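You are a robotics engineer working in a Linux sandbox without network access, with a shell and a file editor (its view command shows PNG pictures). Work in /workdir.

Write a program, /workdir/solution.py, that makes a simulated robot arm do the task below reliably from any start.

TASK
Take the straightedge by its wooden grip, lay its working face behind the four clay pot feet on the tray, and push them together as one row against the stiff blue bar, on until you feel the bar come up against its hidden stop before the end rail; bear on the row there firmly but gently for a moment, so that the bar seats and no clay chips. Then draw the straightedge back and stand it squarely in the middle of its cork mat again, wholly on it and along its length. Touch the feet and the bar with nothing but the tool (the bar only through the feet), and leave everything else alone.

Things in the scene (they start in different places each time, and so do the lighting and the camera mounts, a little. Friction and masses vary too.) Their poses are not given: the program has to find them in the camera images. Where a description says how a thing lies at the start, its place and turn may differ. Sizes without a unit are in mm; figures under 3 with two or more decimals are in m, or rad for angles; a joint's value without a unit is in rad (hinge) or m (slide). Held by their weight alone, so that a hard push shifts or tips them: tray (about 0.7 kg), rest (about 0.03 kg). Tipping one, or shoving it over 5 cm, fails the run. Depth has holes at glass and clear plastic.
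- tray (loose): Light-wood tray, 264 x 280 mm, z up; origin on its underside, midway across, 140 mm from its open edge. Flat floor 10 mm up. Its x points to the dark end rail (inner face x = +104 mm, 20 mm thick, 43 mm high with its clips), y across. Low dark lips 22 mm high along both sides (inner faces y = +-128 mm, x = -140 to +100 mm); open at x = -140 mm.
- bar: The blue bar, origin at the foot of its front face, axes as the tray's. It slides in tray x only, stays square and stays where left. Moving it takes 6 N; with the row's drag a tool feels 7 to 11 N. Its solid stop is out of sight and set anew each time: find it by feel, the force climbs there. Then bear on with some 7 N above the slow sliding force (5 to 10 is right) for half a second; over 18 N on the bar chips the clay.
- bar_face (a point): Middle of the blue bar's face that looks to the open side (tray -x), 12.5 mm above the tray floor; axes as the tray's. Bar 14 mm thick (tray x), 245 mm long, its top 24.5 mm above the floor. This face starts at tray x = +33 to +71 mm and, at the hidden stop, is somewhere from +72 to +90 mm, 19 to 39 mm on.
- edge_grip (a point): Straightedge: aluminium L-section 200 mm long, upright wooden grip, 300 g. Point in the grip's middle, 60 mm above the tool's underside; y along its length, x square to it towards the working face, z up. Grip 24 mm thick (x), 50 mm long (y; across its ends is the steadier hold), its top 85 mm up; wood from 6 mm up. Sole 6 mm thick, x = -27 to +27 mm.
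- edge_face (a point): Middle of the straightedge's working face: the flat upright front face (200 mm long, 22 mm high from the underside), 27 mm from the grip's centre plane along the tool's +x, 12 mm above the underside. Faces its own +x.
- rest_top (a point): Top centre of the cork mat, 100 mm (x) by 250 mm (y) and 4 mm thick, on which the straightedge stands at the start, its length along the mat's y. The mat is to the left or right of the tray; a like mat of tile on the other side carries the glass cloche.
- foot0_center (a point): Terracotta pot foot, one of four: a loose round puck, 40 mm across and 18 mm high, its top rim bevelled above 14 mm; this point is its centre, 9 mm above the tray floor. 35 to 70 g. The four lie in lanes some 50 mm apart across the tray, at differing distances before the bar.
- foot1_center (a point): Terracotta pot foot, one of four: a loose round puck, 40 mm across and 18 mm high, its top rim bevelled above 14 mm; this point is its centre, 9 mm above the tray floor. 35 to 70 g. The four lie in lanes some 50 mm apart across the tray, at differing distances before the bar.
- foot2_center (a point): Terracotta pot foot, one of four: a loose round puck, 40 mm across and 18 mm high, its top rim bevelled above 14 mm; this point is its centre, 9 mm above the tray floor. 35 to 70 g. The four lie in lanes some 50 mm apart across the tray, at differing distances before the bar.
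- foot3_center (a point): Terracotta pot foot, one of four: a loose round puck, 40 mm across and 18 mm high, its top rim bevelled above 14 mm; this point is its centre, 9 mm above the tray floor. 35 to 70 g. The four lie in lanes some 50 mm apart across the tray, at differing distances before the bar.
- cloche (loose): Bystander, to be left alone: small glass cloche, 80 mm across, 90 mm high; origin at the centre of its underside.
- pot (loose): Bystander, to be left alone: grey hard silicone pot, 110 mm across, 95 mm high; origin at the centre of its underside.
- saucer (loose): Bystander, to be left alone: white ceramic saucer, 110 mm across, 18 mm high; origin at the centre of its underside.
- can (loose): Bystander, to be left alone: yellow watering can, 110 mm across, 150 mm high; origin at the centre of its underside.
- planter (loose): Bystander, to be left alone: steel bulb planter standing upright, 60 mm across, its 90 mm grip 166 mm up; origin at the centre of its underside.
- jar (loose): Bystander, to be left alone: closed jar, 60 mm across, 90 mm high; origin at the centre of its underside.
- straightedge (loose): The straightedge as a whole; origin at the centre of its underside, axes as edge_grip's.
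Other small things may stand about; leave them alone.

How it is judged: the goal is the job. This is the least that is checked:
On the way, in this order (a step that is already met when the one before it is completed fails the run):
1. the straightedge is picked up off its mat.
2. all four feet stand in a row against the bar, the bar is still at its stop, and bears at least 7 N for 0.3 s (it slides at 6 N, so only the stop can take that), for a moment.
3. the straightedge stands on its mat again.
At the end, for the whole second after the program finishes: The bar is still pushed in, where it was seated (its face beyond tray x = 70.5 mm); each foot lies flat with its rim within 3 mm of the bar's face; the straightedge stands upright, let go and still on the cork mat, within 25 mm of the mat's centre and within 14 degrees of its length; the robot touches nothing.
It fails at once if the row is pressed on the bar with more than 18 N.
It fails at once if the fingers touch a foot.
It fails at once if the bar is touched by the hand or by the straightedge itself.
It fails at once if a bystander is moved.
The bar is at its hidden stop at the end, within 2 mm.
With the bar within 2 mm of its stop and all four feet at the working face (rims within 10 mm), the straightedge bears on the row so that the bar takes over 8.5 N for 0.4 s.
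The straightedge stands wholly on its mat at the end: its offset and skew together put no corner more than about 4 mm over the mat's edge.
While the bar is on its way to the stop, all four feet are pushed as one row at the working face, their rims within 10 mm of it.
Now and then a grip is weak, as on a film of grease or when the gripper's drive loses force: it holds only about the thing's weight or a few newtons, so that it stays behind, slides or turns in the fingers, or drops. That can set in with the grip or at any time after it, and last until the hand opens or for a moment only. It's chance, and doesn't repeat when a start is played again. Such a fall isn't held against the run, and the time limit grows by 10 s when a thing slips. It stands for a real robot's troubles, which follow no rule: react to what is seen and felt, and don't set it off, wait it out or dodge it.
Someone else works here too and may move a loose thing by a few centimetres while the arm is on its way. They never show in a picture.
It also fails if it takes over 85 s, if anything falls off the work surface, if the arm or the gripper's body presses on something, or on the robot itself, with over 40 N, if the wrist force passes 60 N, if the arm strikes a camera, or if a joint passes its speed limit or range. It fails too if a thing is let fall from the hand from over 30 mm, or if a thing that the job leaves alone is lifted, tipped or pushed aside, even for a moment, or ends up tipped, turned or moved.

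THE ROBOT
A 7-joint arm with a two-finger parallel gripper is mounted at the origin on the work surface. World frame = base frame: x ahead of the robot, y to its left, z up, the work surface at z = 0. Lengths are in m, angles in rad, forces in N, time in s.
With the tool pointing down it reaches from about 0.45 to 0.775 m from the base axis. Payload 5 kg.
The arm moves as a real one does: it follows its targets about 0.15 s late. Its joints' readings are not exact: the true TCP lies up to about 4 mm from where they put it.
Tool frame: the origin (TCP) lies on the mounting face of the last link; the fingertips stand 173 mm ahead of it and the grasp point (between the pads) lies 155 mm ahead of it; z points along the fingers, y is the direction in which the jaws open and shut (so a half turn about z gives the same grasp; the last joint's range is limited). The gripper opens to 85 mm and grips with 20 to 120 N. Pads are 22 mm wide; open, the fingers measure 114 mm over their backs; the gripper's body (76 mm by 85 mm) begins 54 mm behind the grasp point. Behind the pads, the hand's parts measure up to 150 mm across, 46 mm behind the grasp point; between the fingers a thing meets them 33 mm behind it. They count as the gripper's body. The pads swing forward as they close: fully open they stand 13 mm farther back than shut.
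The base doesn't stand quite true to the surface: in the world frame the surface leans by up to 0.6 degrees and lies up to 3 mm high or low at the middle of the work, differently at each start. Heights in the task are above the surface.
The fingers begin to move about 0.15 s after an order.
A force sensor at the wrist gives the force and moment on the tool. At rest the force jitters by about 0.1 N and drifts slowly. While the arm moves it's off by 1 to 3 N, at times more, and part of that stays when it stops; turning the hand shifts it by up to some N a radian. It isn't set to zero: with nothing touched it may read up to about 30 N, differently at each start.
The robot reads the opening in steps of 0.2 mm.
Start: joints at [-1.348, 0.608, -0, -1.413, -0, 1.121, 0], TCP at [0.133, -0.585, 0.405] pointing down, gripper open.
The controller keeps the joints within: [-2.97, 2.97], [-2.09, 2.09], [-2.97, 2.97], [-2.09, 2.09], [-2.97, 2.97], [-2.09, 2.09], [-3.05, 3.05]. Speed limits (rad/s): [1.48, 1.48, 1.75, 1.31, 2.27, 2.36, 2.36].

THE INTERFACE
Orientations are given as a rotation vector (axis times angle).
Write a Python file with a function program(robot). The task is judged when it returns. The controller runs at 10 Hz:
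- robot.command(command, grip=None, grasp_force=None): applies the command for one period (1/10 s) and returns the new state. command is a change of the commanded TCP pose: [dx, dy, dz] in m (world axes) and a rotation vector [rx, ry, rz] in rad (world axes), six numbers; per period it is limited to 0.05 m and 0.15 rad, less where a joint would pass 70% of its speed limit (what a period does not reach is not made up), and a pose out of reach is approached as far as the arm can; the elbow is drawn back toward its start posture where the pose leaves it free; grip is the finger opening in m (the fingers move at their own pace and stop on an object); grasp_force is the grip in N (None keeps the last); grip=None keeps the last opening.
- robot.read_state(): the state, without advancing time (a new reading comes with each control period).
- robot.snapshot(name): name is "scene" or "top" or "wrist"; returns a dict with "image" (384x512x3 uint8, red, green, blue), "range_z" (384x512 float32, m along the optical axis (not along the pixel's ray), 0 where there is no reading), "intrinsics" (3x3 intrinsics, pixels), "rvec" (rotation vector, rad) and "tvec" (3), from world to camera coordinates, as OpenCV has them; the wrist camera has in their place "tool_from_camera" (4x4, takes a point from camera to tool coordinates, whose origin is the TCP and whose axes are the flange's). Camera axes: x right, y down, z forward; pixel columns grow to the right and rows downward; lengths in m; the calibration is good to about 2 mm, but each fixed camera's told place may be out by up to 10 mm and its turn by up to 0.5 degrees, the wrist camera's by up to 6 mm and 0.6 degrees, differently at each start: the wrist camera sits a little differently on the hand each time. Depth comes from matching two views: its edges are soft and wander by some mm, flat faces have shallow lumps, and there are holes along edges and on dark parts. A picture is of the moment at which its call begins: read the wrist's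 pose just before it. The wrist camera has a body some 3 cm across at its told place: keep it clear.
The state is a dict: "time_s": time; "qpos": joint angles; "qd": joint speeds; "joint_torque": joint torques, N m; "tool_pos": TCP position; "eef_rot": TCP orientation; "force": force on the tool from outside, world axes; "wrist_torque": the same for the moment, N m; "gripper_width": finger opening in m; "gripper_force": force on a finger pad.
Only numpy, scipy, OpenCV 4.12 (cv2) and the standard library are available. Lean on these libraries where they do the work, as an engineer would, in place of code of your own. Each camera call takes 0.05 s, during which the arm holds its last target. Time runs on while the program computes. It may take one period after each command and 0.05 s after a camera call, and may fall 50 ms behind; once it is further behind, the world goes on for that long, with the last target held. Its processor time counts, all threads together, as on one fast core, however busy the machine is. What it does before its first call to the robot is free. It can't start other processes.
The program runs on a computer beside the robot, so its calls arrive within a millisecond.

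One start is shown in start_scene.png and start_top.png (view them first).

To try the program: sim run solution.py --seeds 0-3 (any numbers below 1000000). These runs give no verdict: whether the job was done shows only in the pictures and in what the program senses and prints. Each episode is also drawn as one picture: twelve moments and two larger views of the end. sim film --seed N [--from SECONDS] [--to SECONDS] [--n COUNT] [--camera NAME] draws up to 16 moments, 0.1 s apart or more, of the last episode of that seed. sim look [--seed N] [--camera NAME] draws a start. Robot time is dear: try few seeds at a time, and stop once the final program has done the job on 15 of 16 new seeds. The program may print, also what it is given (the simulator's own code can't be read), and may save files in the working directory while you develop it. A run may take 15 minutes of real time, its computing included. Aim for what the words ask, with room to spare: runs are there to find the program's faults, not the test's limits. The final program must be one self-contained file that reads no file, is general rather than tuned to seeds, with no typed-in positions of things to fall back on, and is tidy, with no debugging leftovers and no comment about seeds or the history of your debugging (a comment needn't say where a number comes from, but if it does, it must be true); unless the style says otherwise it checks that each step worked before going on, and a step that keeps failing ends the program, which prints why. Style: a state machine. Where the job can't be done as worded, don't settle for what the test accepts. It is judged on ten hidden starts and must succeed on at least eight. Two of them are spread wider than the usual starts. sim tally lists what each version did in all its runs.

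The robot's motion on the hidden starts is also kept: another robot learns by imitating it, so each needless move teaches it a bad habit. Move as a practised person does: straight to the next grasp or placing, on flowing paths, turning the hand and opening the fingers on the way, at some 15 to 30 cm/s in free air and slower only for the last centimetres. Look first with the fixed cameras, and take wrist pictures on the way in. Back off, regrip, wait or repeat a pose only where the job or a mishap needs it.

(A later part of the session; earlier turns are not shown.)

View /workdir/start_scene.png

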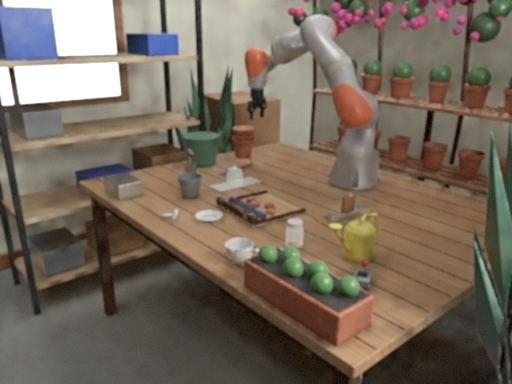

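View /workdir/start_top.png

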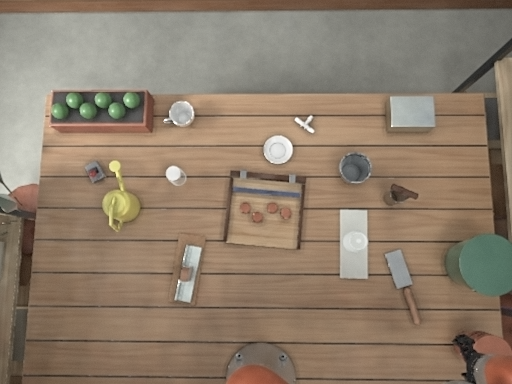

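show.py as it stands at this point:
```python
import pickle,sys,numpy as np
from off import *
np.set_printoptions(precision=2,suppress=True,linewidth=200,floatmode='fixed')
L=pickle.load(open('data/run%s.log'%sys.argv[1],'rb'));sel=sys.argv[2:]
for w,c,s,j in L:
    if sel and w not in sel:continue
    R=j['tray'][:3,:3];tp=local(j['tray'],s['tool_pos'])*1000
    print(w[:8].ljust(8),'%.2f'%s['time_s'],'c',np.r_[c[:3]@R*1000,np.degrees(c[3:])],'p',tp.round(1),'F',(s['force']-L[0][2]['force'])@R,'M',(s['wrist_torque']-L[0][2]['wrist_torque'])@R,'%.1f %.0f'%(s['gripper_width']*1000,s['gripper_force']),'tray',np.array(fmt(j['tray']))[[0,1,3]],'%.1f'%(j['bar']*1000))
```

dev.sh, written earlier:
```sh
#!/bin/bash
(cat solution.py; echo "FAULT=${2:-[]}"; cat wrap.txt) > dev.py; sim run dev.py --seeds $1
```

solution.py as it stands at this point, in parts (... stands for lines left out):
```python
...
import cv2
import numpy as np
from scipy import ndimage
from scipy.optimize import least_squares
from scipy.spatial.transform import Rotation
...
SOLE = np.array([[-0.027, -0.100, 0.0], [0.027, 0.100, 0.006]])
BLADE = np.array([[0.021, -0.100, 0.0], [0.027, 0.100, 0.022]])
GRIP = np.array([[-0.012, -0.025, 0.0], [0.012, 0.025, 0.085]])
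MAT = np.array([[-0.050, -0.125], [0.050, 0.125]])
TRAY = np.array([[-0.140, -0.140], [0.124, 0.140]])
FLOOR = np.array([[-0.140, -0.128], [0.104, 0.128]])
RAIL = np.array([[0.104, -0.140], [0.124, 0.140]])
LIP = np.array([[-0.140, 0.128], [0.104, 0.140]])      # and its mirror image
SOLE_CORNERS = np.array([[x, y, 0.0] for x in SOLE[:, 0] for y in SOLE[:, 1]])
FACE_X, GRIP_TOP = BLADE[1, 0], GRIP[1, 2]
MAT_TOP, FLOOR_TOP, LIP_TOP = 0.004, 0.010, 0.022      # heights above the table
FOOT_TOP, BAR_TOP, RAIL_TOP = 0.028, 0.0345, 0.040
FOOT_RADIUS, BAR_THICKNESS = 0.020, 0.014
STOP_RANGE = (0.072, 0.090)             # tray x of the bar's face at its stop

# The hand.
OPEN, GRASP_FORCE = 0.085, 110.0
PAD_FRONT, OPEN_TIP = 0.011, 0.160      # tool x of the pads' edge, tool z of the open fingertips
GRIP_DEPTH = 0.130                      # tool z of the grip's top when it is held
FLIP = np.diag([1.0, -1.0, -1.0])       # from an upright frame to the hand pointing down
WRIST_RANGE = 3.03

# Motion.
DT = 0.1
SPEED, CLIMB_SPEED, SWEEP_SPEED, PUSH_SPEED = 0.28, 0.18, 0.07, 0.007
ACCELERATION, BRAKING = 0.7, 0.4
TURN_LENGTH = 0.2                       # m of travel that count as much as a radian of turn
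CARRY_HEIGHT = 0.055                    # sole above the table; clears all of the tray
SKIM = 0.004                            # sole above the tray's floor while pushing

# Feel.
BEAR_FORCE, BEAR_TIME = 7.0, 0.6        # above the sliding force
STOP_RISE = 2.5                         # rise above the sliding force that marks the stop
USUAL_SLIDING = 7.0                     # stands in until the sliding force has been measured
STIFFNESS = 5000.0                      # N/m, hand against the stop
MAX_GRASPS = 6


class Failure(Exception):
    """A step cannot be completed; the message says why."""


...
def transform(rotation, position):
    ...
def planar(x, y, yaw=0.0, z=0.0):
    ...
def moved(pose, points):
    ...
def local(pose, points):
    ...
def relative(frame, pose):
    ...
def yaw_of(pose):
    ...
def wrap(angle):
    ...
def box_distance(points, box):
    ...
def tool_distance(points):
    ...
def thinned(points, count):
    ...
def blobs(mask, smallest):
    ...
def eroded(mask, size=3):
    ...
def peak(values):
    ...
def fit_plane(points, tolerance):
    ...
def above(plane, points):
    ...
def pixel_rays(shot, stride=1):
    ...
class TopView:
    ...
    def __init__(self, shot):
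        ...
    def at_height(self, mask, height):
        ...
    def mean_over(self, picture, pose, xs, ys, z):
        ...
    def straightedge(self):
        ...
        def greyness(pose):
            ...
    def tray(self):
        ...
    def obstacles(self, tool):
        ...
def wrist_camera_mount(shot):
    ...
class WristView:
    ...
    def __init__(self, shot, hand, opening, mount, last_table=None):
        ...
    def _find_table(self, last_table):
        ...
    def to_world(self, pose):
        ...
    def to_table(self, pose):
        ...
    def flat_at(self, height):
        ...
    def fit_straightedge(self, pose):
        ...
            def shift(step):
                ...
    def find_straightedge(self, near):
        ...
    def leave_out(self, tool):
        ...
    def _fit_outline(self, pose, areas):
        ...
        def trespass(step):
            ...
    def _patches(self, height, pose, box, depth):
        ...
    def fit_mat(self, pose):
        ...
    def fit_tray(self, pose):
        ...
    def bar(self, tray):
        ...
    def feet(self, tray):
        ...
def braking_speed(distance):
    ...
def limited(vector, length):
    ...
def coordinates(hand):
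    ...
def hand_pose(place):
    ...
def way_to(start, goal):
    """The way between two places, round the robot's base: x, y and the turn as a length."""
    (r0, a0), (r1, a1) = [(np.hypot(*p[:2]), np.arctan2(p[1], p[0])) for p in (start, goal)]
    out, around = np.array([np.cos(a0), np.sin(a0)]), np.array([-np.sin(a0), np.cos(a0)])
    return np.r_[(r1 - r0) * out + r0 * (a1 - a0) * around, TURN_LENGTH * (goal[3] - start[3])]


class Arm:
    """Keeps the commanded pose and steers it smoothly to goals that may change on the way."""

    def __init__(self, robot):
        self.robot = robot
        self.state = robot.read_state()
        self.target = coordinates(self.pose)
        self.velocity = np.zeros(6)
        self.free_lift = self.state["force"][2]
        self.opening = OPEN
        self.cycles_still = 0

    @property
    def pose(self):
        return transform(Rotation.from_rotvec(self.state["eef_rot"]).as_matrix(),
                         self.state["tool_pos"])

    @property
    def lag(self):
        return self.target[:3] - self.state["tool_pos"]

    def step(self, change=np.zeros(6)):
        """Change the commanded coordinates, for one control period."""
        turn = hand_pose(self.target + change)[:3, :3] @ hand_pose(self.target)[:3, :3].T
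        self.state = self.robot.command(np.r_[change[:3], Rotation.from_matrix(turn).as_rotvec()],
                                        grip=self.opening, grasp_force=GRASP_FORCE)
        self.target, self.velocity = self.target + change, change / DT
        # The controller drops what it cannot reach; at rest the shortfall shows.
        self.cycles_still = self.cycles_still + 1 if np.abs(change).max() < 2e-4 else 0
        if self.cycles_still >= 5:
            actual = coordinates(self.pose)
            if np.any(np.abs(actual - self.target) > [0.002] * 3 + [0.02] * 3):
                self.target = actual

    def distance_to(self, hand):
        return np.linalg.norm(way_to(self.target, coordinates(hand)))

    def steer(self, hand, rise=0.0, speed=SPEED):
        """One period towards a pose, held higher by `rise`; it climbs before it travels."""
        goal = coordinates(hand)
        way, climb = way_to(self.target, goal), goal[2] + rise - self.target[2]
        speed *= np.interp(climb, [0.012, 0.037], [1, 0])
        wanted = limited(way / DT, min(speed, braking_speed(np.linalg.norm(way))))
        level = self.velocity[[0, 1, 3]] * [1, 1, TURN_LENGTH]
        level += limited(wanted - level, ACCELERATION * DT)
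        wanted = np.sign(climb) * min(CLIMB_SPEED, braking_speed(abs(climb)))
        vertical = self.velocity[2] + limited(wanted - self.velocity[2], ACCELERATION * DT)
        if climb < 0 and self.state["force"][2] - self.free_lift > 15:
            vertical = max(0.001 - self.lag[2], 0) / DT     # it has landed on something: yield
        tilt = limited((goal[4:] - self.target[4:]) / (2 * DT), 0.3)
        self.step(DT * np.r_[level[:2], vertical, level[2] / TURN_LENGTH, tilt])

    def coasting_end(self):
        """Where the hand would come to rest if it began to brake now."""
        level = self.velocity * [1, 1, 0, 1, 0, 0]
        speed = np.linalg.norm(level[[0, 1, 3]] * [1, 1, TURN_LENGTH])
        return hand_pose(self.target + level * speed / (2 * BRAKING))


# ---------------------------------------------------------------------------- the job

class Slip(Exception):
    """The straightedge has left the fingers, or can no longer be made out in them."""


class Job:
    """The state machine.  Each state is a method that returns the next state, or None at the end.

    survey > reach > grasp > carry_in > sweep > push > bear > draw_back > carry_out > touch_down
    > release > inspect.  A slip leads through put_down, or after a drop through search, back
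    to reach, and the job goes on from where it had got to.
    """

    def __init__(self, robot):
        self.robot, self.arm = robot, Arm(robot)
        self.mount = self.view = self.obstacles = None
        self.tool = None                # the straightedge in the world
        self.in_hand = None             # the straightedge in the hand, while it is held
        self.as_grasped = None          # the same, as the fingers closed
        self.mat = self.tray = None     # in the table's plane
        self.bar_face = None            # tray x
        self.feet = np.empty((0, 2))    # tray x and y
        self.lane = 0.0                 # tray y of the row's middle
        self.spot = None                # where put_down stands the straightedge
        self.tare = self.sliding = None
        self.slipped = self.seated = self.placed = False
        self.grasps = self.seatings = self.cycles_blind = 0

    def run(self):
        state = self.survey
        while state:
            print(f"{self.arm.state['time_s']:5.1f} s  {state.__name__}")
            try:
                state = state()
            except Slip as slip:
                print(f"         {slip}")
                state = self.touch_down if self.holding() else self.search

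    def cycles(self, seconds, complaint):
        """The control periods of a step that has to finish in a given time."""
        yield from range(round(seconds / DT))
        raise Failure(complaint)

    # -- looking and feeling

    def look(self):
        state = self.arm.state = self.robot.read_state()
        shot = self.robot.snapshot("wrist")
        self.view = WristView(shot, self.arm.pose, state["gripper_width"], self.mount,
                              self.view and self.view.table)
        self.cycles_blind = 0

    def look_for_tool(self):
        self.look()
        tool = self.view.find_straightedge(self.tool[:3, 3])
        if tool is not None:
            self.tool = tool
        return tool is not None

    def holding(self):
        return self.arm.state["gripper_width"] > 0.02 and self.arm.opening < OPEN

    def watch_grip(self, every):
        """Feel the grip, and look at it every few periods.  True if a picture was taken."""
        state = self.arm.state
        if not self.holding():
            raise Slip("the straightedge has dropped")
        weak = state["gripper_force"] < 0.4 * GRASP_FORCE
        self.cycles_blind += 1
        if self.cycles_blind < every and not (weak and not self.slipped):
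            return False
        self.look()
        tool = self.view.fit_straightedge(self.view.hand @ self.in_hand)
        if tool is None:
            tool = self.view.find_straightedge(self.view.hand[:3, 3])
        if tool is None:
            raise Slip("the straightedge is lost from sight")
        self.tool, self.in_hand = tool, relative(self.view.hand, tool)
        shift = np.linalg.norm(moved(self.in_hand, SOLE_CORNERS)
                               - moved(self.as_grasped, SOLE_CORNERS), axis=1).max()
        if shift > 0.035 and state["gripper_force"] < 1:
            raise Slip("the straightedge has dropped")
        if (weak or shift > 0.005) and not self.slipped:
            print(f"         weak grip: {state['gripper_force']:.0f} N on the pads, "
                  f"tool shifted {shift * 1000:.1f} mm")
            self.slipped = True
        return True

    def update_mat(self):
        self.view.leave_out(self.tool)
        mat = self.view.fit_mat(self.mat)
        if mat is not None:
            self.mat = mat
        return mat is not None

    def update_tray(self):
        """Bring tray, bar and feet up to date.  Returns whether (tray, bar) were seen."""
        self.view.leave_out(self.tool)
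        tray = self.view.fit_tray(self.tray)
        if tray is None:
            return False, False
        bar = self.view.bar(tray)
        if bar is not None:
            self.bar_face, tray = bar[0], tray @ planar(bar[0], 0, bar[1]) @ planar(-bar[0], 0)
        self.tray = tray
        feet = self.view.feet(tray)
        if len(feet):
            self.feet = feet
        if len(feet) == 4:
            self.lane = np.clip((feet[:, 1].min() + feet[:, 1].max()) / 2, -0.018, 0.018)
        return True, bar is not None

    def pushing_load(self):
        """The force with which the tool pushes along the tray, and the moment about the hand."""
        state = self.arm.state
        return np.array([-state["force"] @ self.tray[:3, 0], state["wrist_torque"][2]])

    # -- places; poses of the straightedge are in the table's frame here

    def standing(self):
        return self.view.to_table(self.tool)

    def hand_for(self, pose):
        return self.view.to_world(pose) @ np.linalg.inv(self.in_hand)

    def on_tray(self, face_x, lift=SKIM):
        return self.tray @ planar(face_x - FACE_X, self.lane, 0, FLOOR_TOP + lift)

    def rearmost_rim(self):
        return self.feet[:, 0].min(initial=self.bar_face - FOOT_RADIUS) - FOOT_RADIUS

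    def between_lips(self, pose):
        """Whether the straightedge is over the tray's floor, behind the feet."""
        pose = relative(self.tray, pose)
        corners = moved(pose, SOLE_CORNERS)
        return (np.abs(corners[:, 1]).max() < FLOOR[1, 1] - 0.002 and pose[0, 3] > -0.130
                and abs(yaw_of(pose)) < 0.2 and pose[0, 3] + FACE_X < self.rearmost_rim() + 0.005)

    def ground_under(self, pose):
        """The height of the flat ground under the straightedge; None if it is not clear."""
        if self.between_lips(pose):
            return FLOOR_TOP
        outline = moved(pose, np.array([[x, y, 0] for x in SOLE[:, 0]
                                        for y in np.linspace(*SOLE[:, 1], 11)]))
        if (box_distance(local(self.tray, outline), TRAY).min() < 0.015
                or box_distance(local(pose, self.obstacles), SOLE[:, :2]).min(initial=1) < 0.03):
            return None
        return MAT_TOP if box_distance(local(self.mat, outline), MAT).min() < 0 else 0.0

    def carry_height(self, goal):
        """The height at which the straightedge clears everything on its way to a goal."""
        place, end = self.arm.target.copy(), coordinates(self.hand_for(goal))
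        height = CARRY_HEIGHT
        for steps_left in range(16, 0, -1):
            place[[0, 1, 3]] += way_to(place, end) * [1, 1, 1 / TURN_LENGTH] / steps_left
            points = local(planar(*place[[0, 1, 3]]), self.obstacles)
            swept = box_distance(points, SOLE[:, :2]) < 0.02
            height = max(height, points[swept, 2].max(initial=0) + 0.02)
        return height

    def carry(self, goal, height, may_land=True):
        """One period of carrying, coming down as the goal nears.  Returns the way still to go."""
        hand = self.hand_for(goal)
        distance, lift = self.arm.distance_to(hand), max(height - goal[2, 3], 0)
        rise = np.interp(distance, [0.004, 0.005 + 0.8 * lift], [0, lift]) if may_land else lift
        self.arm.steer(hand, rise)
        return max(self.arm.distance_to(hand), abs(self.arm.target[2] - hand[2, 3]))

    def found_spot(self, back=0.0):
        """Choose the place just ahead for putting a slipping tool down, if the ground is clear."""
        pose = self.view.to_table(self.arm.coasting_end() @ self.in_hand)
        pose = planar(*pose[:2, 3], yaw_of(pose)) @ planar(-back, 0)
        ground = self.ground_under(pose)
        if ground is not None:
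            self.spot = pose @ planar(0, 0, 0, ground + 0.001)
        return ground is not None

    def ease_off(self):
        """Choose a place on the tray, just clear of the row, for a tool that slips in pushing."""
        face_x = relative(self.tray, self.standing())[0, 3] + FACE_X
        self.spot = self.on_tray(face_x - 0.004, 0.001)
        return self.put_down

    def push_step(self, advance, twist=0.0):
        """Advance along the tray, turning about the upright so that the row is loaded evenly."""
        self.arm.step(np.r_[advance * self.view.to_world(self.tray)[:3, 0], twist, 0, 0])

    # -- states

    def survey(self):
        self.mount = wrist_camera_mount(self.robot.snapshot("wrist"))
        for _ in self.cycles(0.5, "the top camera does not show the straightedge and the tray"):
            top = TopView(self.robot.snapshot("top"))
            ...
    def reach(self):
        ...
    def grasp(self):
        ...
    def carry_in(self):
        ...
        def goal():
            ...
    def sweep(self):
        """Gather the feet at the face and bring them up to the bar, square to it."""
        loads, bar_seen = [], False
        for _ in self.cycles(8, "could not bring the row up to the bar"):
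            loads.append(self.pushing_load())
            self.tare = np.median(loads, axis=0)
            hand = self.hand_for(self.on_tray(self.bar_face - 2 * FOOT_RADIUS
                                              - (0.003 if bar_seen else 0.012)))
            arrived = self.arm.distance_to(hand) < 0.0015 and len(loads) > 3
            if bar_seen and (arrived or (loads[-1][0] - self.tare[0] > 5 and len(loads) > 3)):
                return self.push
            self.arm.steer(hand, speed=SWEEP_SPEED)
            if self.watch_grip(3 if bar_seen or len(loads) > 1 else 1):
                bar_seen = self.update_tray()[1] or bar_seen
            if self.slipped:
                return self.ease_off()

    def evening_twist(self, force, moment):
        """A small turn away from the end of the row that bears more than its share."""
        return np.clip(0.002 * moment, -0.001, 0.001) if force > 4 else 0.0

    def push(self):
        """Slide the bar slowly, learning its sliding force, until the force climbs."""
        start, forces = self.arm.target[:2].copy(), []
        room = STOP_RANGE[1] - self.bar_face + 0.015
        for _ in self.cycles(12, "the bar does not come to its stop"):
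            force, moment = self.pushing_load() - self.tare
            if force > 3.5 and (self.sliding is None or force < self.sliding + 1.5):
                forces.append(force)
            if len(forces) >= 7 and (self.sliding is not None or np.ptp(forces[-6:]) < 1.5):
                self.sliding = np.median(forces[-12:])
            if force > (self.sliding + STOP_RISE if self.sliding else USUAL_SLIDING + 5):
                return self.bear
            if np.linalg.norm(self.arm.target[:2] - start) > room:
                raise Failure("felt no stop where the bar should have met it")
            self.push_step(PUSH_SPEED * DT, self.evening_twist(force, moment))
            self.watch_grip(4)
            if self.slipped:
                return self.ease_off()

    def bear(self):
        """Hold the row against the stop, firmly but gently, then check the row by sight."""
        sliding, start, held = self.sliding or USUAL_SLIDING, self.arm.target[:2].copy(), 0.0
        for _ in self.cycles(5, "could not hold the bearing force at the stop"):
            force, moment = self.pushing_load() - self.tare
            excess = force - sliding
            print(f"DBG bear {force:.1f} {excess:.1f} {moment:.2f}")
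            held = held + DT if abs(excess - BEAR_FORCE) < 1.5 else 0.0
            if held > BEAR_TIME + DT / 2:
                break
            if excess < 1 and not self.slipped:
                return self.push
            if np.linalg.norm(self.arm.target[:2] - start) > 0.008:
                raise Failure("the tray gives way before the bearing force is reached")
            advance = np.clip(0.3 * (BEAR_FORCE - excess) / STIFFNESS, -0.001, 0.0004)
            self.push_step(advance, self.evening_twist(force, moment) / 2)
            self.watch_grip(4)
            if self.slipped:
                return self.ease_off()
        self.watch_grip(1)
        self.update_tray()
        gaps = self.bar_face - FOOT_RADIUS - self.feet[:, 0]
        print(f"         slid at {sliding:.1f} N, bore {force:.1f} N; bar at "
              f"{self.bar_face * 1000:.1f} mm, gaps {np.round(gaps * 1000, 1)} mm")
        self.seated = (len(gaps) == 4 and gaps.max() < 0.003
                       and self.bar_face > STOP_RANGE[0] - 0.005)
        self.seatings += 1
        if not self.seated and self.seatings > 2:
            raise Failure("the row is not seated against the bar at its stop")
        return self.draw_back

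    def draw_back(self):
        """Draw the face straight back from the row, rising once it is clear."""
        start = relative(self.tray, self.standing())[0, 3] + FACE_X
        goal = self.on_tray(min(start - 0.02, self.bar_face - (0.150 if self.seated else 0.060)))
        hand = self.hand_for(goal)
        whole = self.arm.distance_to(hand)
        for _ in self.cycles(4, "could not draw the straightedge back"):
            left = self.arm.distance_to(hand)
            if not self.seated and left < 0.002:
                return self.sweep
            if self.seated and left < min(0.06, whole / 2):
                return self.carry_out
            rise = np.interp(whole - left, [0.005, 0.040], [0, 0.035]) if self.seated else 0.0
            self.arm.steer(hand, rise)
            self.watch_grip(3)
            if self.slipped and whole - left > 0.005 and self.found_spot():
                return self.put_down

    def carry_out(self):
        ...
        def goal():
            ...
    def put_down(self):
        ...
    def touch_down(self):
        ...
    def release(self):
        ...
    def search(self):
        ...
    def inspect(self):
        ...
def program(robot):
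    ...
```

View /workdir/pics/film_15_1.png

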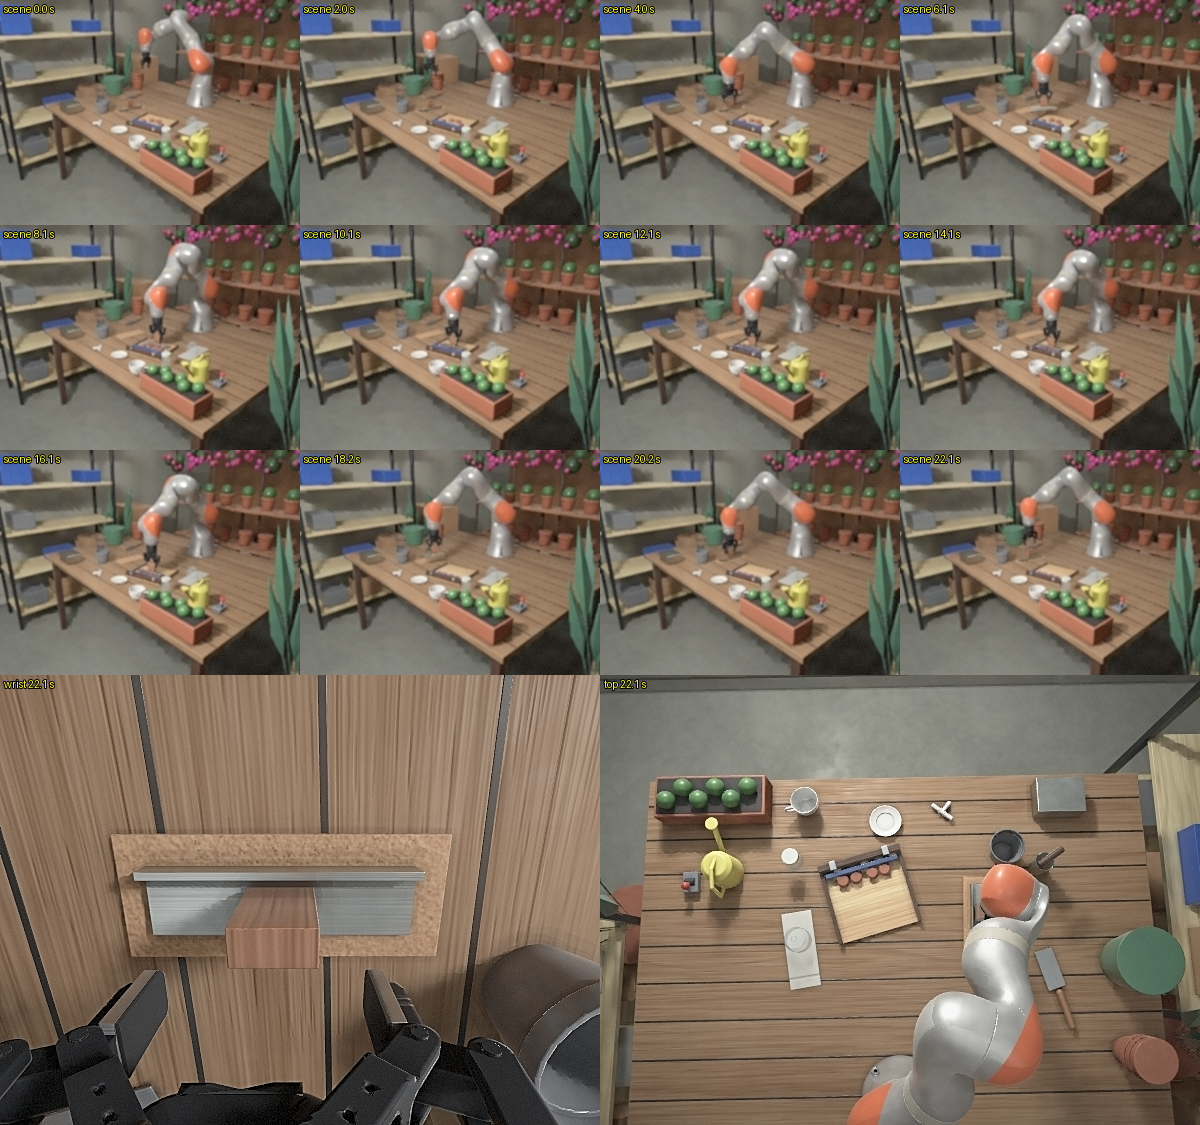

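```bash
cd /workdir; python3 - <<'E'
s=open('solution.py').read()
def rep(a,b):
    global s
    assert s.count(a)==1,(a,s.count(a)); s=s.replace(a,b)
rep('''STOP_RANGE = (0.072, 0.090)             # tray x of the bar's face at its stop
''','''STOP_RANGE = (0.072, 0.090)             # tray x of the bar's face at its stop
LEAST_TRAVEL = 0.019                    # of the bar, from its start to its stop
''')
rep('''SPEED, CLIMB_SPEED, SWEEP_SPEED, PUSH_SPEED = 0.28, 0.18, 0.07, 0.007
''','''SPEED, CLIMB_SPEED, SWEEP_SPEED = 0.28, 0.18, 0.07
PUSH_SPEED, FEEL_SPEED = 0.012, 0.005   # sliding the bar: short of the stop's range, and within it
UNDONE = np.array([0.12, 0.4, 0.9])     # share of the last three steps that the arm still lags by
''')
a=s.index('STOP_RISE =');b=s.index('MAX_GRASPS =')
s=s[:a]+'''STOP_RISE = 1.8                         # rise above the sliding force that marks the stop
SLIDING_RANGE = (7.0, 11.5)             # the force that moves bar and row
STIFFNESS = 7000.0                      # N/m, hand against the stop
'''+s[b:]
rep('''        self.tare = self.sliding = None
''','''        self.tare = None                # pushing load with nothing in the way
        self.sliding = SLIDING_RANGE[0]
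        self.earliest_stop = None       # tray x
        self.advances = np.zeros(3)     # the last steps along the tray
''')
rep('''        if len(feet):
            self.feet = feet
        if len(feet) == 4:
''','''        if len(feet) < 4:               # those out of view are taken to lie where they did
            apart = np.abs(self.feet[:, None, 1] - feet[:, 1]).min(1, initial=1) > 0.025
            feet = np.r_[feet, self.feet[apart]]
        self.feet = feet
        if len(feet) == 4:
''')
a=s.index('    def push_step');b=s.index('    # -- states')
s=s[:a]+'''    def push_step(self, advance, force, moment):
        """Advance along the tray, turning a little so that both ends of the row bear alike."""
        twist = np.clip(0.002 * moment, -0.001, 0.001) if force > 4 else 0.0
        self.advances = np.r_[self.advances[1:], advance]
        self.arm.step(np.r_[advance * self.view.to_world(self.tray)[:3, 0], twist, 0, 0])

'''+s[b:]
a=s.index('    def evening_twist');b=s.index('        self.watch_grip(1)\n        self.update_tray()')
s=s[:a]+'''    def push(self):
        """Slide the bar slowly, learning its sliding force, until the force climbs."""
        if self.earliest_stop is None:
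            self.earliest_stop = max(STOP_RANGE[0], self.bar_face + LEAST_TRAVEL)
        forces = []
        for _ in self.cycles(12, "the bar does not come to its stop"):
            force, moment = self.pushing_load() - self.tare
            forces = forces[-4:] + [force]
            if len(forces) == 5 and np.ptp(forces) < 1.0:
                self.sliding = np.clip(np.median(forces), self.sliding, SLIDING_RANGE[1])
            row_front = self.face_x(hand_pose(self.arm.target) @ self.in_hand) + 2 * FOOT_RADIUS
            may_stop = row_front > self.earliest_stop - 0.004
            if force > (self.sliding if may_stop else SLIDING_RANGE[1]) + STOP_RISE:
                return self.bear
            if row_front > STOP_RANGE[1] + 0.012:
                raise Failure("felt no stop where the bar should have met it")
            self.watch_grip(4)
            if self.slipped:
                return self.ease_off()
            self.push_step((FEEL_SPEED if may_stop else PUSH_SPEED) * DT, force, moment)

    def bear(self):
        """Hold the row against the stop, firmly but gently, then check the row by sight."""
        held = 0.0
        for cycle in self.cycles(5, "could not hold the bearing force at the stop"):
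            force, moment = self.pushing_load() - self.tare
            excess = force - self.sliding
            print(f"DBG bear {force:.1f} {excess:.1f} {moment:.2f}")
            # On a slick table the tray creeps before the full force is reached.
            enough = BEAR_FORCE - (1.8 if cycle < 15 else 3.5)
            held = held + DT if enough < excess < BEAR_FORCE + 2.5 else 0.0
            if held > BEAR_TIME + DT / 2:
                break
            if cycle > 0:
                self.watch_grip(4)
            if self.slipped:
                return self.ease_off()
            if cycle > 5 and excess < 3:
                return self.push
            wanting = (BEAR_FORCE - excess) / STIFFNESS - UNDONE @ self.advances
            self.push_step(np.clip(0.6 * wanting, -0.001, 0.0004), force, moment)
'''+s[b:]
rep('slid at {sliding:.1f}','slid at {self.sliding:.1f}')
rep('gaps.max() < 0.003','gaps.max() < 0.0025')
rep('''        face_x = relative(self.tray, self.standing())[0, 3] + FACE_X
        self.spot = self.on_tray(face_x - 0.004, 0.001)''','''        self.spot = self.on_tray(self.face_x(self.tool) - 0.004, 0.001)''')
rep("start = relative(self.tray, self.standing())[0, 3] + FACE_X","start = self.face_x(self.tool)")
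rep('''    def hand_for(''','''    def face_x(self, tool):
        """The tray x of the working face, for a pose of the straightedge in the world."""
        return moved(relative(self.view.to_world(self.tray), tool), np.array([FACE_X, 0, 0.006]))[0]

    def hand_for(''')
rep("[0.005, 0.040], [0, 0.035]","[0.005, 0.060], [0, 0.030]")
rep('''        loads, bar_seen = [], False
''','''        loads, bar_seen = [], False
        self.advances = np.zeros(3)
''')
open('solution.py','w').write(s)
E
./dev.sh 2-7 | awk '/DBG bear/{printf "%s ",$4; next} /^ +[0-9.]+ s  /{printf "%s:%s ",$3,$1; next}{print}'
```

```text
seed 2: ran (19.75 s)
  peaks (forces smoothed over 0.04 s; joint_speed as a share of its limit): {'wrist_N': 15.17, 'joint_speed': 0.49}
  printed:
survey:0.0 reach:0.0 grasp:3.9 carry_in:4.3 sweep:7.3 push:8.8 bear:12.6 4.3 6.5 6.8 6.9 6.7 7.1 7.1 7.1              slid at 7.5 N, bore 14.7 N; bar at 81.7 mm, gaps [-0.5 -0.6 -1.2 -0.5] mm
draw_back:13.3 carry_out:13.8 touch_down:16.7 release:17.4 inspect:17.7              0.4 mm off the mat's centre, skew 0.1 deg, corners 22.5 mm inside
    done
    data/run16724678 t=18.4
seed 3: ran (22.0 s)
  peaks (forces smoothed over 0.04 s; joint_speed as a share of its limit): {'wrist_N': 22.57, 'joint_speed': 0.5}
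  printed:
survey:0.0 reach:0.0 grasp:3.8 carry_in:4.2 sweep:6.8 push:8.6 bear:15.0 4.4 6.6 7.1 7.1 7.2 7.0 6.8 7.0              slid at 8.1 N, bore 15.1 N; bar at 89.3 mm, gaps [-0.6 -1.4 -0.7 -0.9] mm
draw_back:15.8 carry_out:16.3 touch_down:18.9 release:19.6 inspect:19.9              0.6 mm off the mat's centre, skew 0.1 deg, corners 22.5 mm inside
    done
    data/run16719563 t=20.7
seed 4: ran (25.05 s)
  peaks (forces smoothed over 0.04 s; joint_speed as a share of its limit): {'wrist_N': 18.97, 'joint_speed': 0.51}
  printed:
survey:0.0 reach:0.0 grasp:3.8 carry_in:4.2 sweep:7.3 push:9.1              weak grip: 98 N on the pads, tool shifted 5.9 mm
put_down:10.1 touch_down:10.6 release:11.1 reach:11.3 grasp:11.7 sweep:12.2 push:12.7 bear:17.5 1.8 4.0 5.2 6.1 6.4 6.6 6.7 7.0 7.0              slid at 8.7 N, bore 15.7 N; bar at 88.9 mm, gaps [-0.6 -1.6 -1.2  0.1] mm
draw_back:18.4 carry_out:18.9 touch_down:21.9 release:22.7 inspect:23.0              0.3 mm off the mat's centre, skew -0.2 deg, corners 22.4 mm inside
    done
    data/run16739559 t=23.8
seed 5: ran (22.4 s)
  peaks (forces smoothed over 0.04 s; joint_speed as a share of its limit): {'wrist_N': 15.39, 'joint_speed': 0.5}
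  printed:
survey:0.0 reach:0.0 grasp:6.0 carry_in:6.5 sweep:9.5 push:11.2 bear:15.1 2.7 4.8 5.8 6.2 6.2 6.7 7.2 6.9 7.0              slid at 7.5 N, bore 14.5 N; bar at 77.4 mm, gaps [-0.5 -0.5  0.3 -0.4] mm
draw_back:15.9 carry_out:16.4 touch_down:19.4 release:20.1 inspect:20.4              0.5 mm off the mat's centre, skew -0.2 deg, corners 22.4 mm inside
    done
    data/run16718227 t=21.1
seed 6: ran (22.75 s)
  peaks (forces smoothed over 0.04 s; joint_speed as a share of its limit): {'wrist_N': 15.98, 'joint_speed': 0.47}
  printed:
survey:0.0 reach:0.0 grasp:5.8 carry_in:6.2 sweep:8.9 push:10.1 bear:15.6 4.5 6.4 6.7 6.6 7.0 6.8 6.7 6.7              slid at 8.1 N, bore 14.8 N; bar at 74.9 mm, gaps [-0.6 -0.6  0.4 -1.1] mm
draw_back:16.3 carry_out:16.8 touch_down:19.6 release:20.4 inspect:20.7              0.4 mm off the mat's centre, skew 0.1 deg, corners 22.7 mm inside
    done
    data/run16772200 t=21.4
seed 7: ran (21.4 s)
  peaks (forces smoothed over 0.04 s; joint_speed as a share of its limit): {'wrist_N': 15.45, 'joint_speed': 0.51}
  printed:
survey:0.0 reach:0.0 grasp:4.2 carry_in:4.8 sweep:7.8 push:9.4 bear:13.9 3.1 4.8 5.9 6.2 6.8 6.9 7.1 6.9 6.9              slid at 7.6 N, bore 14.5 N; bar at 75.2 mm, gaps [-1.1 -1.  -0.4 -0.8] mm
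draw_back:14.8 carry_out:15.3 touch_down:18.4 release:19.1 inspect:19.4              0.5 mm off the mat's centre, skew 0.1 deg, corners 22.4 mm inside
    done
    data/run16768900 t=20.1
seed 2 drawn, picture: /workdir/pics/film_21_2.png
seed 3 drawn, picture: /workdir/pics/film_21_3.png
seed 4 drawn, picture: /workdir/pics/film_21_4.png
seed 5 drawn, picture: /workdir/pics/film_21_5.png
seed 6 drawn, picture: /workdir/pics/film_21_6.png
seed 7 drawn, picture: /workdir/pics/film_21_7.png
6 run
```

```bash
cd /workdir; python3 show.py 16739559 | awk '$2>8.9 && $2<13.8' | cut -c1-175; echo; python3 show.py 16719563 grasp bear touch_down release| cut -c1-175; sim film --seed 4 --from 9.2 --to 13 --n 12 --camera wrist
```

```text
sweep    8.95 c [ 6.97 -0.63  0.01  0.01 -0.02 -0.06] p [-16.40  -0.80 228.80] F [ 1.74  0.73 -3.27] M [ 0.09  0.13 -0.15] 49.1 98 tray [601.19  10.09 -14.38] 65.7
sweep    9.05 c [ 4.47 -0.47  0.00  0.00 -0.01 -0.04] p [-10.90  -1.20 228.80] F [ 1.59  0.43 -3.40] M [ 0.07  0.06 -0.15] 49.1 98 tray [601.19  10.09 -14.38] 65.7
push     9.15 c [ 1.20  0.00 -0.01  0.00  0.00  0.00] p [ -6.20  -1.60 228.80] F [ 2.69  0.51 -3.39] M [ 0.07 -0.00 -0.16] 49.1 98 tray [601.19  10.09 -14.38] 65.7
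push     9.30 c [ 1.20  0.00 -0.01  0.00  0.00  0.00] p [ -2.90  -1.80 228.80] F [ 2.03  0.29 -3.54] M [ 0.07  0.08 -0.16] 49.1 98 tray [601.19  10.09 -14.38] 65.7
push     9.40 c [ 1.20  0.00 -0.01  0.00  0.00  0.00] p [ -1.70  -1.90 228.80] F [ 1.89  0.24 -3.71] M [ 0.06  0.08 -0.14] 49.1 98 tray [601.19  10.09 -14.38] 65.7
push     9.50 c [ 1.20  0.00 -0.01  0.00  0.00  0.00] p [ -0.50  -1.90 228.80] F [ 2.00  0.14 -3.60] M [ 0.05  0.08 -0.13] 49.1 98 tray [601.19  10.09 -14.38] 65.7
push     9.60 c [ 1.20  0.00 -0.01  0.00  0.00  0.00] p [  0.70  -1.90 228.80] F [ 1.65  0.27 -3.40] M [ 0.04  0.13 -0.20] 49.1 98 tray [601.19  10.09 -14.38] 65.7
push     9.75 c [ 1.20  0.00 -0.01  0.00  0.00  0.00] p [  2.20  -1.90 228.80] F [ 1.54  0.33 -3.04] M [ 0.07  0.18 -0.15] 49.1 98 tray [601.19  10.09 -14.38] 65.7
push     9.85 c [ 1.20  0.00 -0.01  0.00  0.00  0.00] p [  3.20  -1.90 228.70] F [ 1.45 -0.05 -3.25] M [ 0.07  0.21 -0.20] 49.1 98 tray [601.19  10.09 -14.38] 65.7
push     9.95 c [ 1.20  0.00 -0.01  0.00  0.00  0.00] p [  4.30  -1.90 228.70] F [ 1.31 -0.21 -3.14] M [ 0.06  0.23 -0.19] 49.1 98 tray [601.19  10.09 -14.38] 65.7
push     10.05 c [ 1.20  0.00 -0.01  0.00  0.00  0.00] p [  5.50  -1.90 228.70] F [ 0.67  0.02 -3.11] M [ 0.03  0.18 -0.20] 49.1 98 tray [601.19  10.09 -14.38] 65.7
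put_down 10.20 c [-5.80  0.18  1.81 -0.48 -1.65 -0.03] p [  6.30  -1.90 228.90] F [ 2.09  0.71 -4.10] M [ 0.09  0.14 -0.19] 49.1 97 tray [601.19  10.09 -14.38] 65.7
put_down 10.30 c [-8.66  0.19  0.00 -0.27 -0.93 -0.05] p [  2.90  -1.80 229.80] F [ 3.45  0.29 -3.71] M [ 0.05 -0.16 -0.16] 49.1 97 tray [601.19  10.09 -14.38] 65.7
put_down 10.45 c [-6.15 -0.04 -0.37 -0.27 -1.06 -0.12] p [ -5.40  -1.50 230.40] F [ 2.73  0.26 -3.71] M [ 0.06 -0.05 -0.17] 49.1 97 tray [601.19  10.09 -14.38] 65.7
put_down 10.55 c [-1.66 -0.04 -3.82 -0.13 -0.53 -0.03] p [-10.20  -1.50 229.90] F [ 2.10  0.25 -2.91] M [ 0.05  0.02 -0.15] 49.1 97 tray [601.19  10.09 -14.38] 65.7
touch_do 10.65 c [0.00 0.00 0.00 0.00 0.00 0.00] p [-13.30  -1.50 227.90] F [ 2.06  0.00 -4.13] M [ 0.07  0.04 -0.18] 49.1 97 tray [601.19  10.09 -14.38] 65.7
touch_do 10.75 c [ 0.00  0.00 -0.30  0.00  0.00  0.00] p [-14.40  -1.60 226.80] F [ 2.50  0.15 -3.96] M [ 0.06  0.03 -0.17] 49.1 97 tray [601.19  10.09 -14.38] 65.7
touch_do 10.85 c [ 0.00  0.00 -0.30  0.00  0.00  0.00] p [-14.80  -1.60 226.30] F [ 2.42  0.54 -3.72] M [ 0.07  0.04 -0.15] 49.1 97 tray [601.19  10.09 -14.38] 65.7
touch_do 10.95 c [ 0.00  0.00 -0.30  0.00  0.00  0.00] p [-14.90  -1.60 225.90] F [ 2.61  0.36 -3.42] M [ 0.07  0.05 -0.17] 49.1 97 tray [601.19  10.09 -14.38] 65.7
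touch_do 11.05 c [ 0.00  0.00 -0.30  0.00  0.00  0.00] p [-14.90  -1.60 225.70] F [1.25 0.31 1.83] M [-0.13  0.17 -0.16] 49.1 98 tray [601.19  10.09 -14.38] 65.7
release  11.15 c [0.00 0.00 0.38 0.00 0.00 0.00] p [-14.90  -1.60 225.60] F [ 0.68 -0.03  4.78] M [-0.07  0.25 -0.17] 49.1 98 tray [601.19  10.09 -14.38] 65.7
release  11.25 c [0.00 0.00 0.00 0.00 0.00 0.00] p [-14.90  -1.60 225.60] F [ 2.64  0.35 -0.67] M [ 0.08 -0.01 -0.16] 55.0 0 tray [601.19  10.09 -14.38] 65.7
release  11.35 c [0.00 0.00 0.00 0.00 0.00 0.00] p [-14.90  -1.60 225.60] F [ 2.59  0.14 -0.79] M [ 0.07  0.00 -0.15] 69.3 0 tray [601.19  10.09 -14.38] 65.7
reach    11.50 c [ 6.52 -0.44  2.73  0.48  1.65  0.24] p [-14.20  -1.60 225.90] F [ 2.16  0.46 -1.10] M [ 0.07  0.03 -0.16] 84.9 0 tray [601.19  10.09 -14.38] 65.7
reach    11.60 c [ 2.11 -0.18  0.00  0.36  1.24  0.08] p [-10.70  -1.80 227.30] F [ 2.85  0.25 -0.73] M [ 0.06 -0.02 -0.16] 85.0 0 tray [601.19  10.09 -14.38] 65.7
reach    11.70 c [ 0.00 -0.00  0.00  0.18  0.62  0.00] p [ -7.90  -2.10 228.00] F [ 3.02  0.51 -1.01] M [ 0.06 -0.08 -0.16] 85.0 0 tray [601.19  10.09 -14.38] 65.7
grasp    11.85 c [0.00 0.00 0.00 0.00 0.00 0.00] p [ -6.50  -2.20 228.30] F [ 2.84  0.15 -0.39] M [ 0.07 -0.10 -0.17] 85.0 0 tray [601.19  10.09 -14.38] 65.7
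grasp    11.95 c [0.00 0.00 0.00 0.00 0.00 0.00] p [ -6.30  -2.20 228.30] F [ 2.76  0.30 -0.59] M [ 0.06 -0.09 -0.16] 79.4 0 tray [601.19  10.09 -14.38] 65.7
grasp    12.05 c [0.00 0.00 0.00 0.00 0.00 0.00] p [ -6.20  -2.20 228.40] F [ 2.87  0.20 -0.58] M [ 0.07 -0.08 -0.16] 65.8 0 tray [601.19  10.09 -14.38] 65.7
grasp    12.15 c [0.00 0.00 0.00 0.00 0.00 0.00] p [ -6.20  -2.20 228.40] F [ 2.84  0.11 -0.69] M [ 0.05 -0.09 -0.14] 51.2 0 tray [601.19  10.09 -14.38] 65.7
grasp    12.25 c [0.00 0.00 0.00 0.00 0.00 0.00] p [ -6.00  -2.20 228.70] F [3.72 0.84 7.89] M [-0.29 -0.18 -0.17] 48.9 114 tray [601.19  10.09 -14.38] 65.7
sweep    12.40 c [-4.97 -0.99  4.41 -0.00 -0.01  0.07] p [ -5.90  -2.20 228.90] F [ 3.62  0.12 -4.57] M [ 0.08 -0.13 -0.17] 48.9 114 tray [600.39  10.19 -14.32] 66.8
sweep    12.55 c [ 2.00 -0.42  0.29  0.00 -0.02  0.07] p [ -9.20  -3.10 231.80] F [ 2.33  0.30 -3.58] M [ 0.06 -0.03 -0.15] 48.9 114 tray [600.55  10.38 -14.41] 66.8
sweep    12.65 c [ 5.39  0.28  0.00  0.00 -0.01  0.02] p [ -8.50  -3.50 232.60] F [ 2.24  0.51 -3.42] M [ 0.04 -0.02 -0.17] 48.9 114 tray [600.55  10.38 -14.41] 66.8
push     12.75 c [ 1.20  0.00 -0.01  0.00  0.00  0.00] p [ -5.30  -3.50 232.90] F [ 2.57  0.23 -3.30] M [ 0.06 -0.11 -0.15] 48.9 114 tray [600.55  10.38 -14.41] 66.8
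push     12.90 c [ 1.20  0.00 -0.01  0.00  0.00  0.00] p [ -2.50  -3.50 232.90] F [ 2.69  0.27 -3.52] M [ 0.08 -0.08 -0.15] 48.9 114 tray [600.55  10.38 -14.41] 66.8
push     13.00 c [ 1.20  0.00 -0.01  0.00  0.00  0.00] p [ -1.30  -3.50 232.90] F [ 2.63  0.33 -3.36] M [ 0.04 -0.09 -0.14] 48.9 114 tray [600.55  10.38 -14.41] 66.8
push     13.10 c [ 1.20  0.00 -0.01  0.00  0.00  0.00] p [ -0.10  -3.50 232.90] F [ 2.55  0.41 -3.82] M [ 0.06 -0.07 -0.15] 48.9 114 tray [600.55  10.38 -14.41] 66.8
push     13.20 c [ 1.20  0.00 -0.01  0.00  0.00  0.00] p [  1.10  -3.50 232.90] F [ 2.43  0.46 -3.43] M [ 0.05  0.03 -0.16] 48.9 114 tray [600.55  10.38 -14.41] 66.8
push     13.35 c [ 1.20  0.00 -0.01  0.00  0.00  0.00] p [  2.20  -3.50 232.80] F [-4.71  0.74 -1.26] M [ 0.05  1.69 -0.62] 48.9 114 tray [600.55  10.38 -14.41] 66.8
push     13.45 c [ 1.20  0.00 -0.01 -0.00  0.00 -0.05] p [  3.10  -3.50 232.70] F [-5.34  0.85 -0.68] M [ 0.03  1.91 -0.63] 48.9 114 tray [600.55  10.38 -14.41] 66.8
push     13.55 c [ 1.20  0.00 -0.01 -0.00  0.00 -0.05] p [  4.20  -3.50 232.70] F [-5.57  0.68 -0.83] M [ 0.06  1.93 -0.56] 48.9 114 tray [600.55  10.38 -14.41] 66.8
push     13.65 c [ 1.20  0.00 -0.01  0.00 -0.00 -0.04] p [  5.40  -3.40 232.70] F [-5.55  0.79 -1.15] M [ 0.09  1.93 -0.42] 48.9 114 tray [600.55  10.38 -14.41] 66.8

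grasp    3.85 c [0.00 0.00 0.00 0.00 0.00 0.00] p [-258.70 -258.80  212.60] F [-1.02 -0.65 -1.45] M [ 0.01 -0.02 -0.05] 85.0 0 tray [644.50  16.31   3.05] 60.0
grasp    3.95 c [0.00 0.00 0.00 0.00 0.00 0.00] p [-258.60 -258.80  211.80] F [-0.66 -0.49 -1.42] M [ 0.00 -0.03 -0.06] 79.4 0 tray [644.50  16.31   3.05] 60.0
grasp    4.05 c [0.00 0.00 0.00 0.00 0.00 0.00] p [-258.60 -258.80  211.60] F [-1.06 -0.41 -1.17] M [ 0.01 -0.03 -0.06] 65.8 0 tray [644.50  16.31   3.05] 60.0
grasp    4.15 c [0.00 0.00 0.00 0.00 0.00 0.00] p [-258.60 -258.90  211.50] F [-0.75 -0.45 -1.29] M [-0.00 -0.01 -0.08] 51.2 0 tray [644.50  16.31   3.05] 60.0
grasp    4.25 c [0.00 0.00 0.00 0.00 0.00 0.00] p [-258.50 -258.90  211.90] F [-6.05  2.50 19.23] M [ 0.37  0.26 -0.03] 48.9 111 tray [644.50  16.31   3.05] 60.0
bear     15.10 c [-0.20  0.00 -0.00  0.00 -0.00  0.01] p [ 24.80  -1.60 225.60] F [-15.96  -0.13   0.30] M [-0.09  3.66  0.04] 48.9 114 tray [648.28  24.98   2.58] 58.2
bear     15.25 c [-0.01  0.00 -0.00 -0.00  0.00  0.01] p [ 24.90  -1.60 225.60] F [-16.43   0.24   0.95] M [-0.09  3.77  0.03] 48.9 114 tray [648.28  24.98   2.58] 58.2
bear     15.35 c [ 0.01 -0.00  0.00  0.00  0.00  0.01] p [ 24.90  -1.60 225.60] F [-16.42   0.01   0.64] M [-0.08  3.74 -0.01] 48.9 114 tray [648.28  24.98   2.58] 58.2
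bear     15.45 c [ 0.01 -0.00  0.00  0.00 -0.00  0.00] p [ 24.90  -1.60 225.60] F [-16.57   0.14   0.79] M [-0.09  3.76 -0.02] 48.9 114 tray [648.28  24.98   2.58] 58.2
bear     15.55 c [-0.02  0.00 -0.00 -0.00  0.00  0.00] p [ 24.90  -1.60 225.60] F [-16.41   0.13   0.71] M [-0.07  3.77 -0.04] 48.9 114 tray [648.28  24.98   2.58] 58.2
bear     15.70 c [ 0.01 -0.00  0.00  0.00 -0.00 -0.00] p [ 24.90  -1.70 225.60] F [-16.17   0.12   0.67] M [-0.11  3.73 -0.06] 48.9 114 tray [648.28  24.98   2.58] 58.2
bear     15.80 c [ 0.02 -0.00  0.00 -0.00 -0.00 -0.00] p [ 24.90  -1.60 225.60] F [-16.37   0.00   0.73] M [-0.09  3.73 -0.03] 48.9 114 tray [648.28  24.98   2.58] 58.2
touch_do 19.05 c [0.00 0.00 0.00 0.00 0.00 0.00] p [-254.80 -273.30  214.70] F [-0.90 -0.42 -4.84] M [-0.01 -0.02 -0.07] 48.9 114 tray [650.34  25.07   2.67] 89.3
touch_do 19.15 c [0.00 0.00 0.00 0.00 0.00 0.00] p [-254.80 -273.30  213.50] F [-0.72 -0.49 -4.74] M [ 0.01 -0.03 -0.05] 48.9 114 tray [650.34  25.07   2.67] 89.3
touch_do 19.25 c [ 0.00  0.00 -0.30  0.00  0.00  0.00] p [-254.80 -273.30  213.20] F [-0.70 -0.62 -4.14] M [ 0.00 -0.02 -0.04] 48.9 114 tray [650.34  25.07   2.67] 89.3
touch_do 19.35 c [ 0.00  0.00 -0.30  0.00  0.00  0.00] p [-254.80 -273.30  212.90] F [-1.04 -0.60 -4.12] M [ 0.00 -0.04 -0.07] 48.9 114 tray [650.34  25.07   2.67] 89.3
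touch_do 19.45 c [ 0.00  0.00 -0.30  0.00  0.00  0.00] p [-254.80 -273.30  212.60] F [-0.88 -0.72 -4.12] M [ 0.00 -0.02 -0.06] 48.9 114 tray [650.34  25.07   2.67] 89.3
touch_do 19.55 c [ 0.00  0.00 -0.30  0.00  0.00  0.00] p [-254.80 -273.30  212.30] F [-0.61 -0.58 -4.27] M [ 0.00 -0.02 -0.08] 48.9 114 tray [650.34  25.07   2.67] 89.3
touch_do 19.65 c [ 0.00  0.00 -0.30  0.00  0.00  0.00] p [-254.80 -273.40  212.00] F [-4.06  0.93  8.07] M [ 0.30  0.19 -0.04] 48.9 115 tray [650.34  25.07   2.67] 89.3
release  19.75 c [0.00 0.00 0.44 0.00 0.00 0.00] p [-254.80 -273.40  212.00] F [-6.15  2.31 14.70] M [ 0.54  0.49 -0.05] 48.9 116 tray [650.34  25.07   2.67] 89.3
release  19.85 c [0.00 0.00 0.00 0.00 0.00 0.00] p [-254.70 -273.40  212.00] F [-0.98 -0.66 -1.32] M [ 0.00 -0.01 -0.05] 54.8 0 tray [650.34  25.07   2.67] 89.3
release  19.95 c [0.00 0.00 0.00 0.00 0.00 0.00] p [-254.70 -273.40  212.00] F [-0.79 -0.59 -1.18] M [ 0.00 -0.03 -0.06] 69.2 0 tray [650.34  25.07   2.67] 89.3
picture: /workdir/pics/part_0_4.png
```

View /workdir/pics/part_0_4.png

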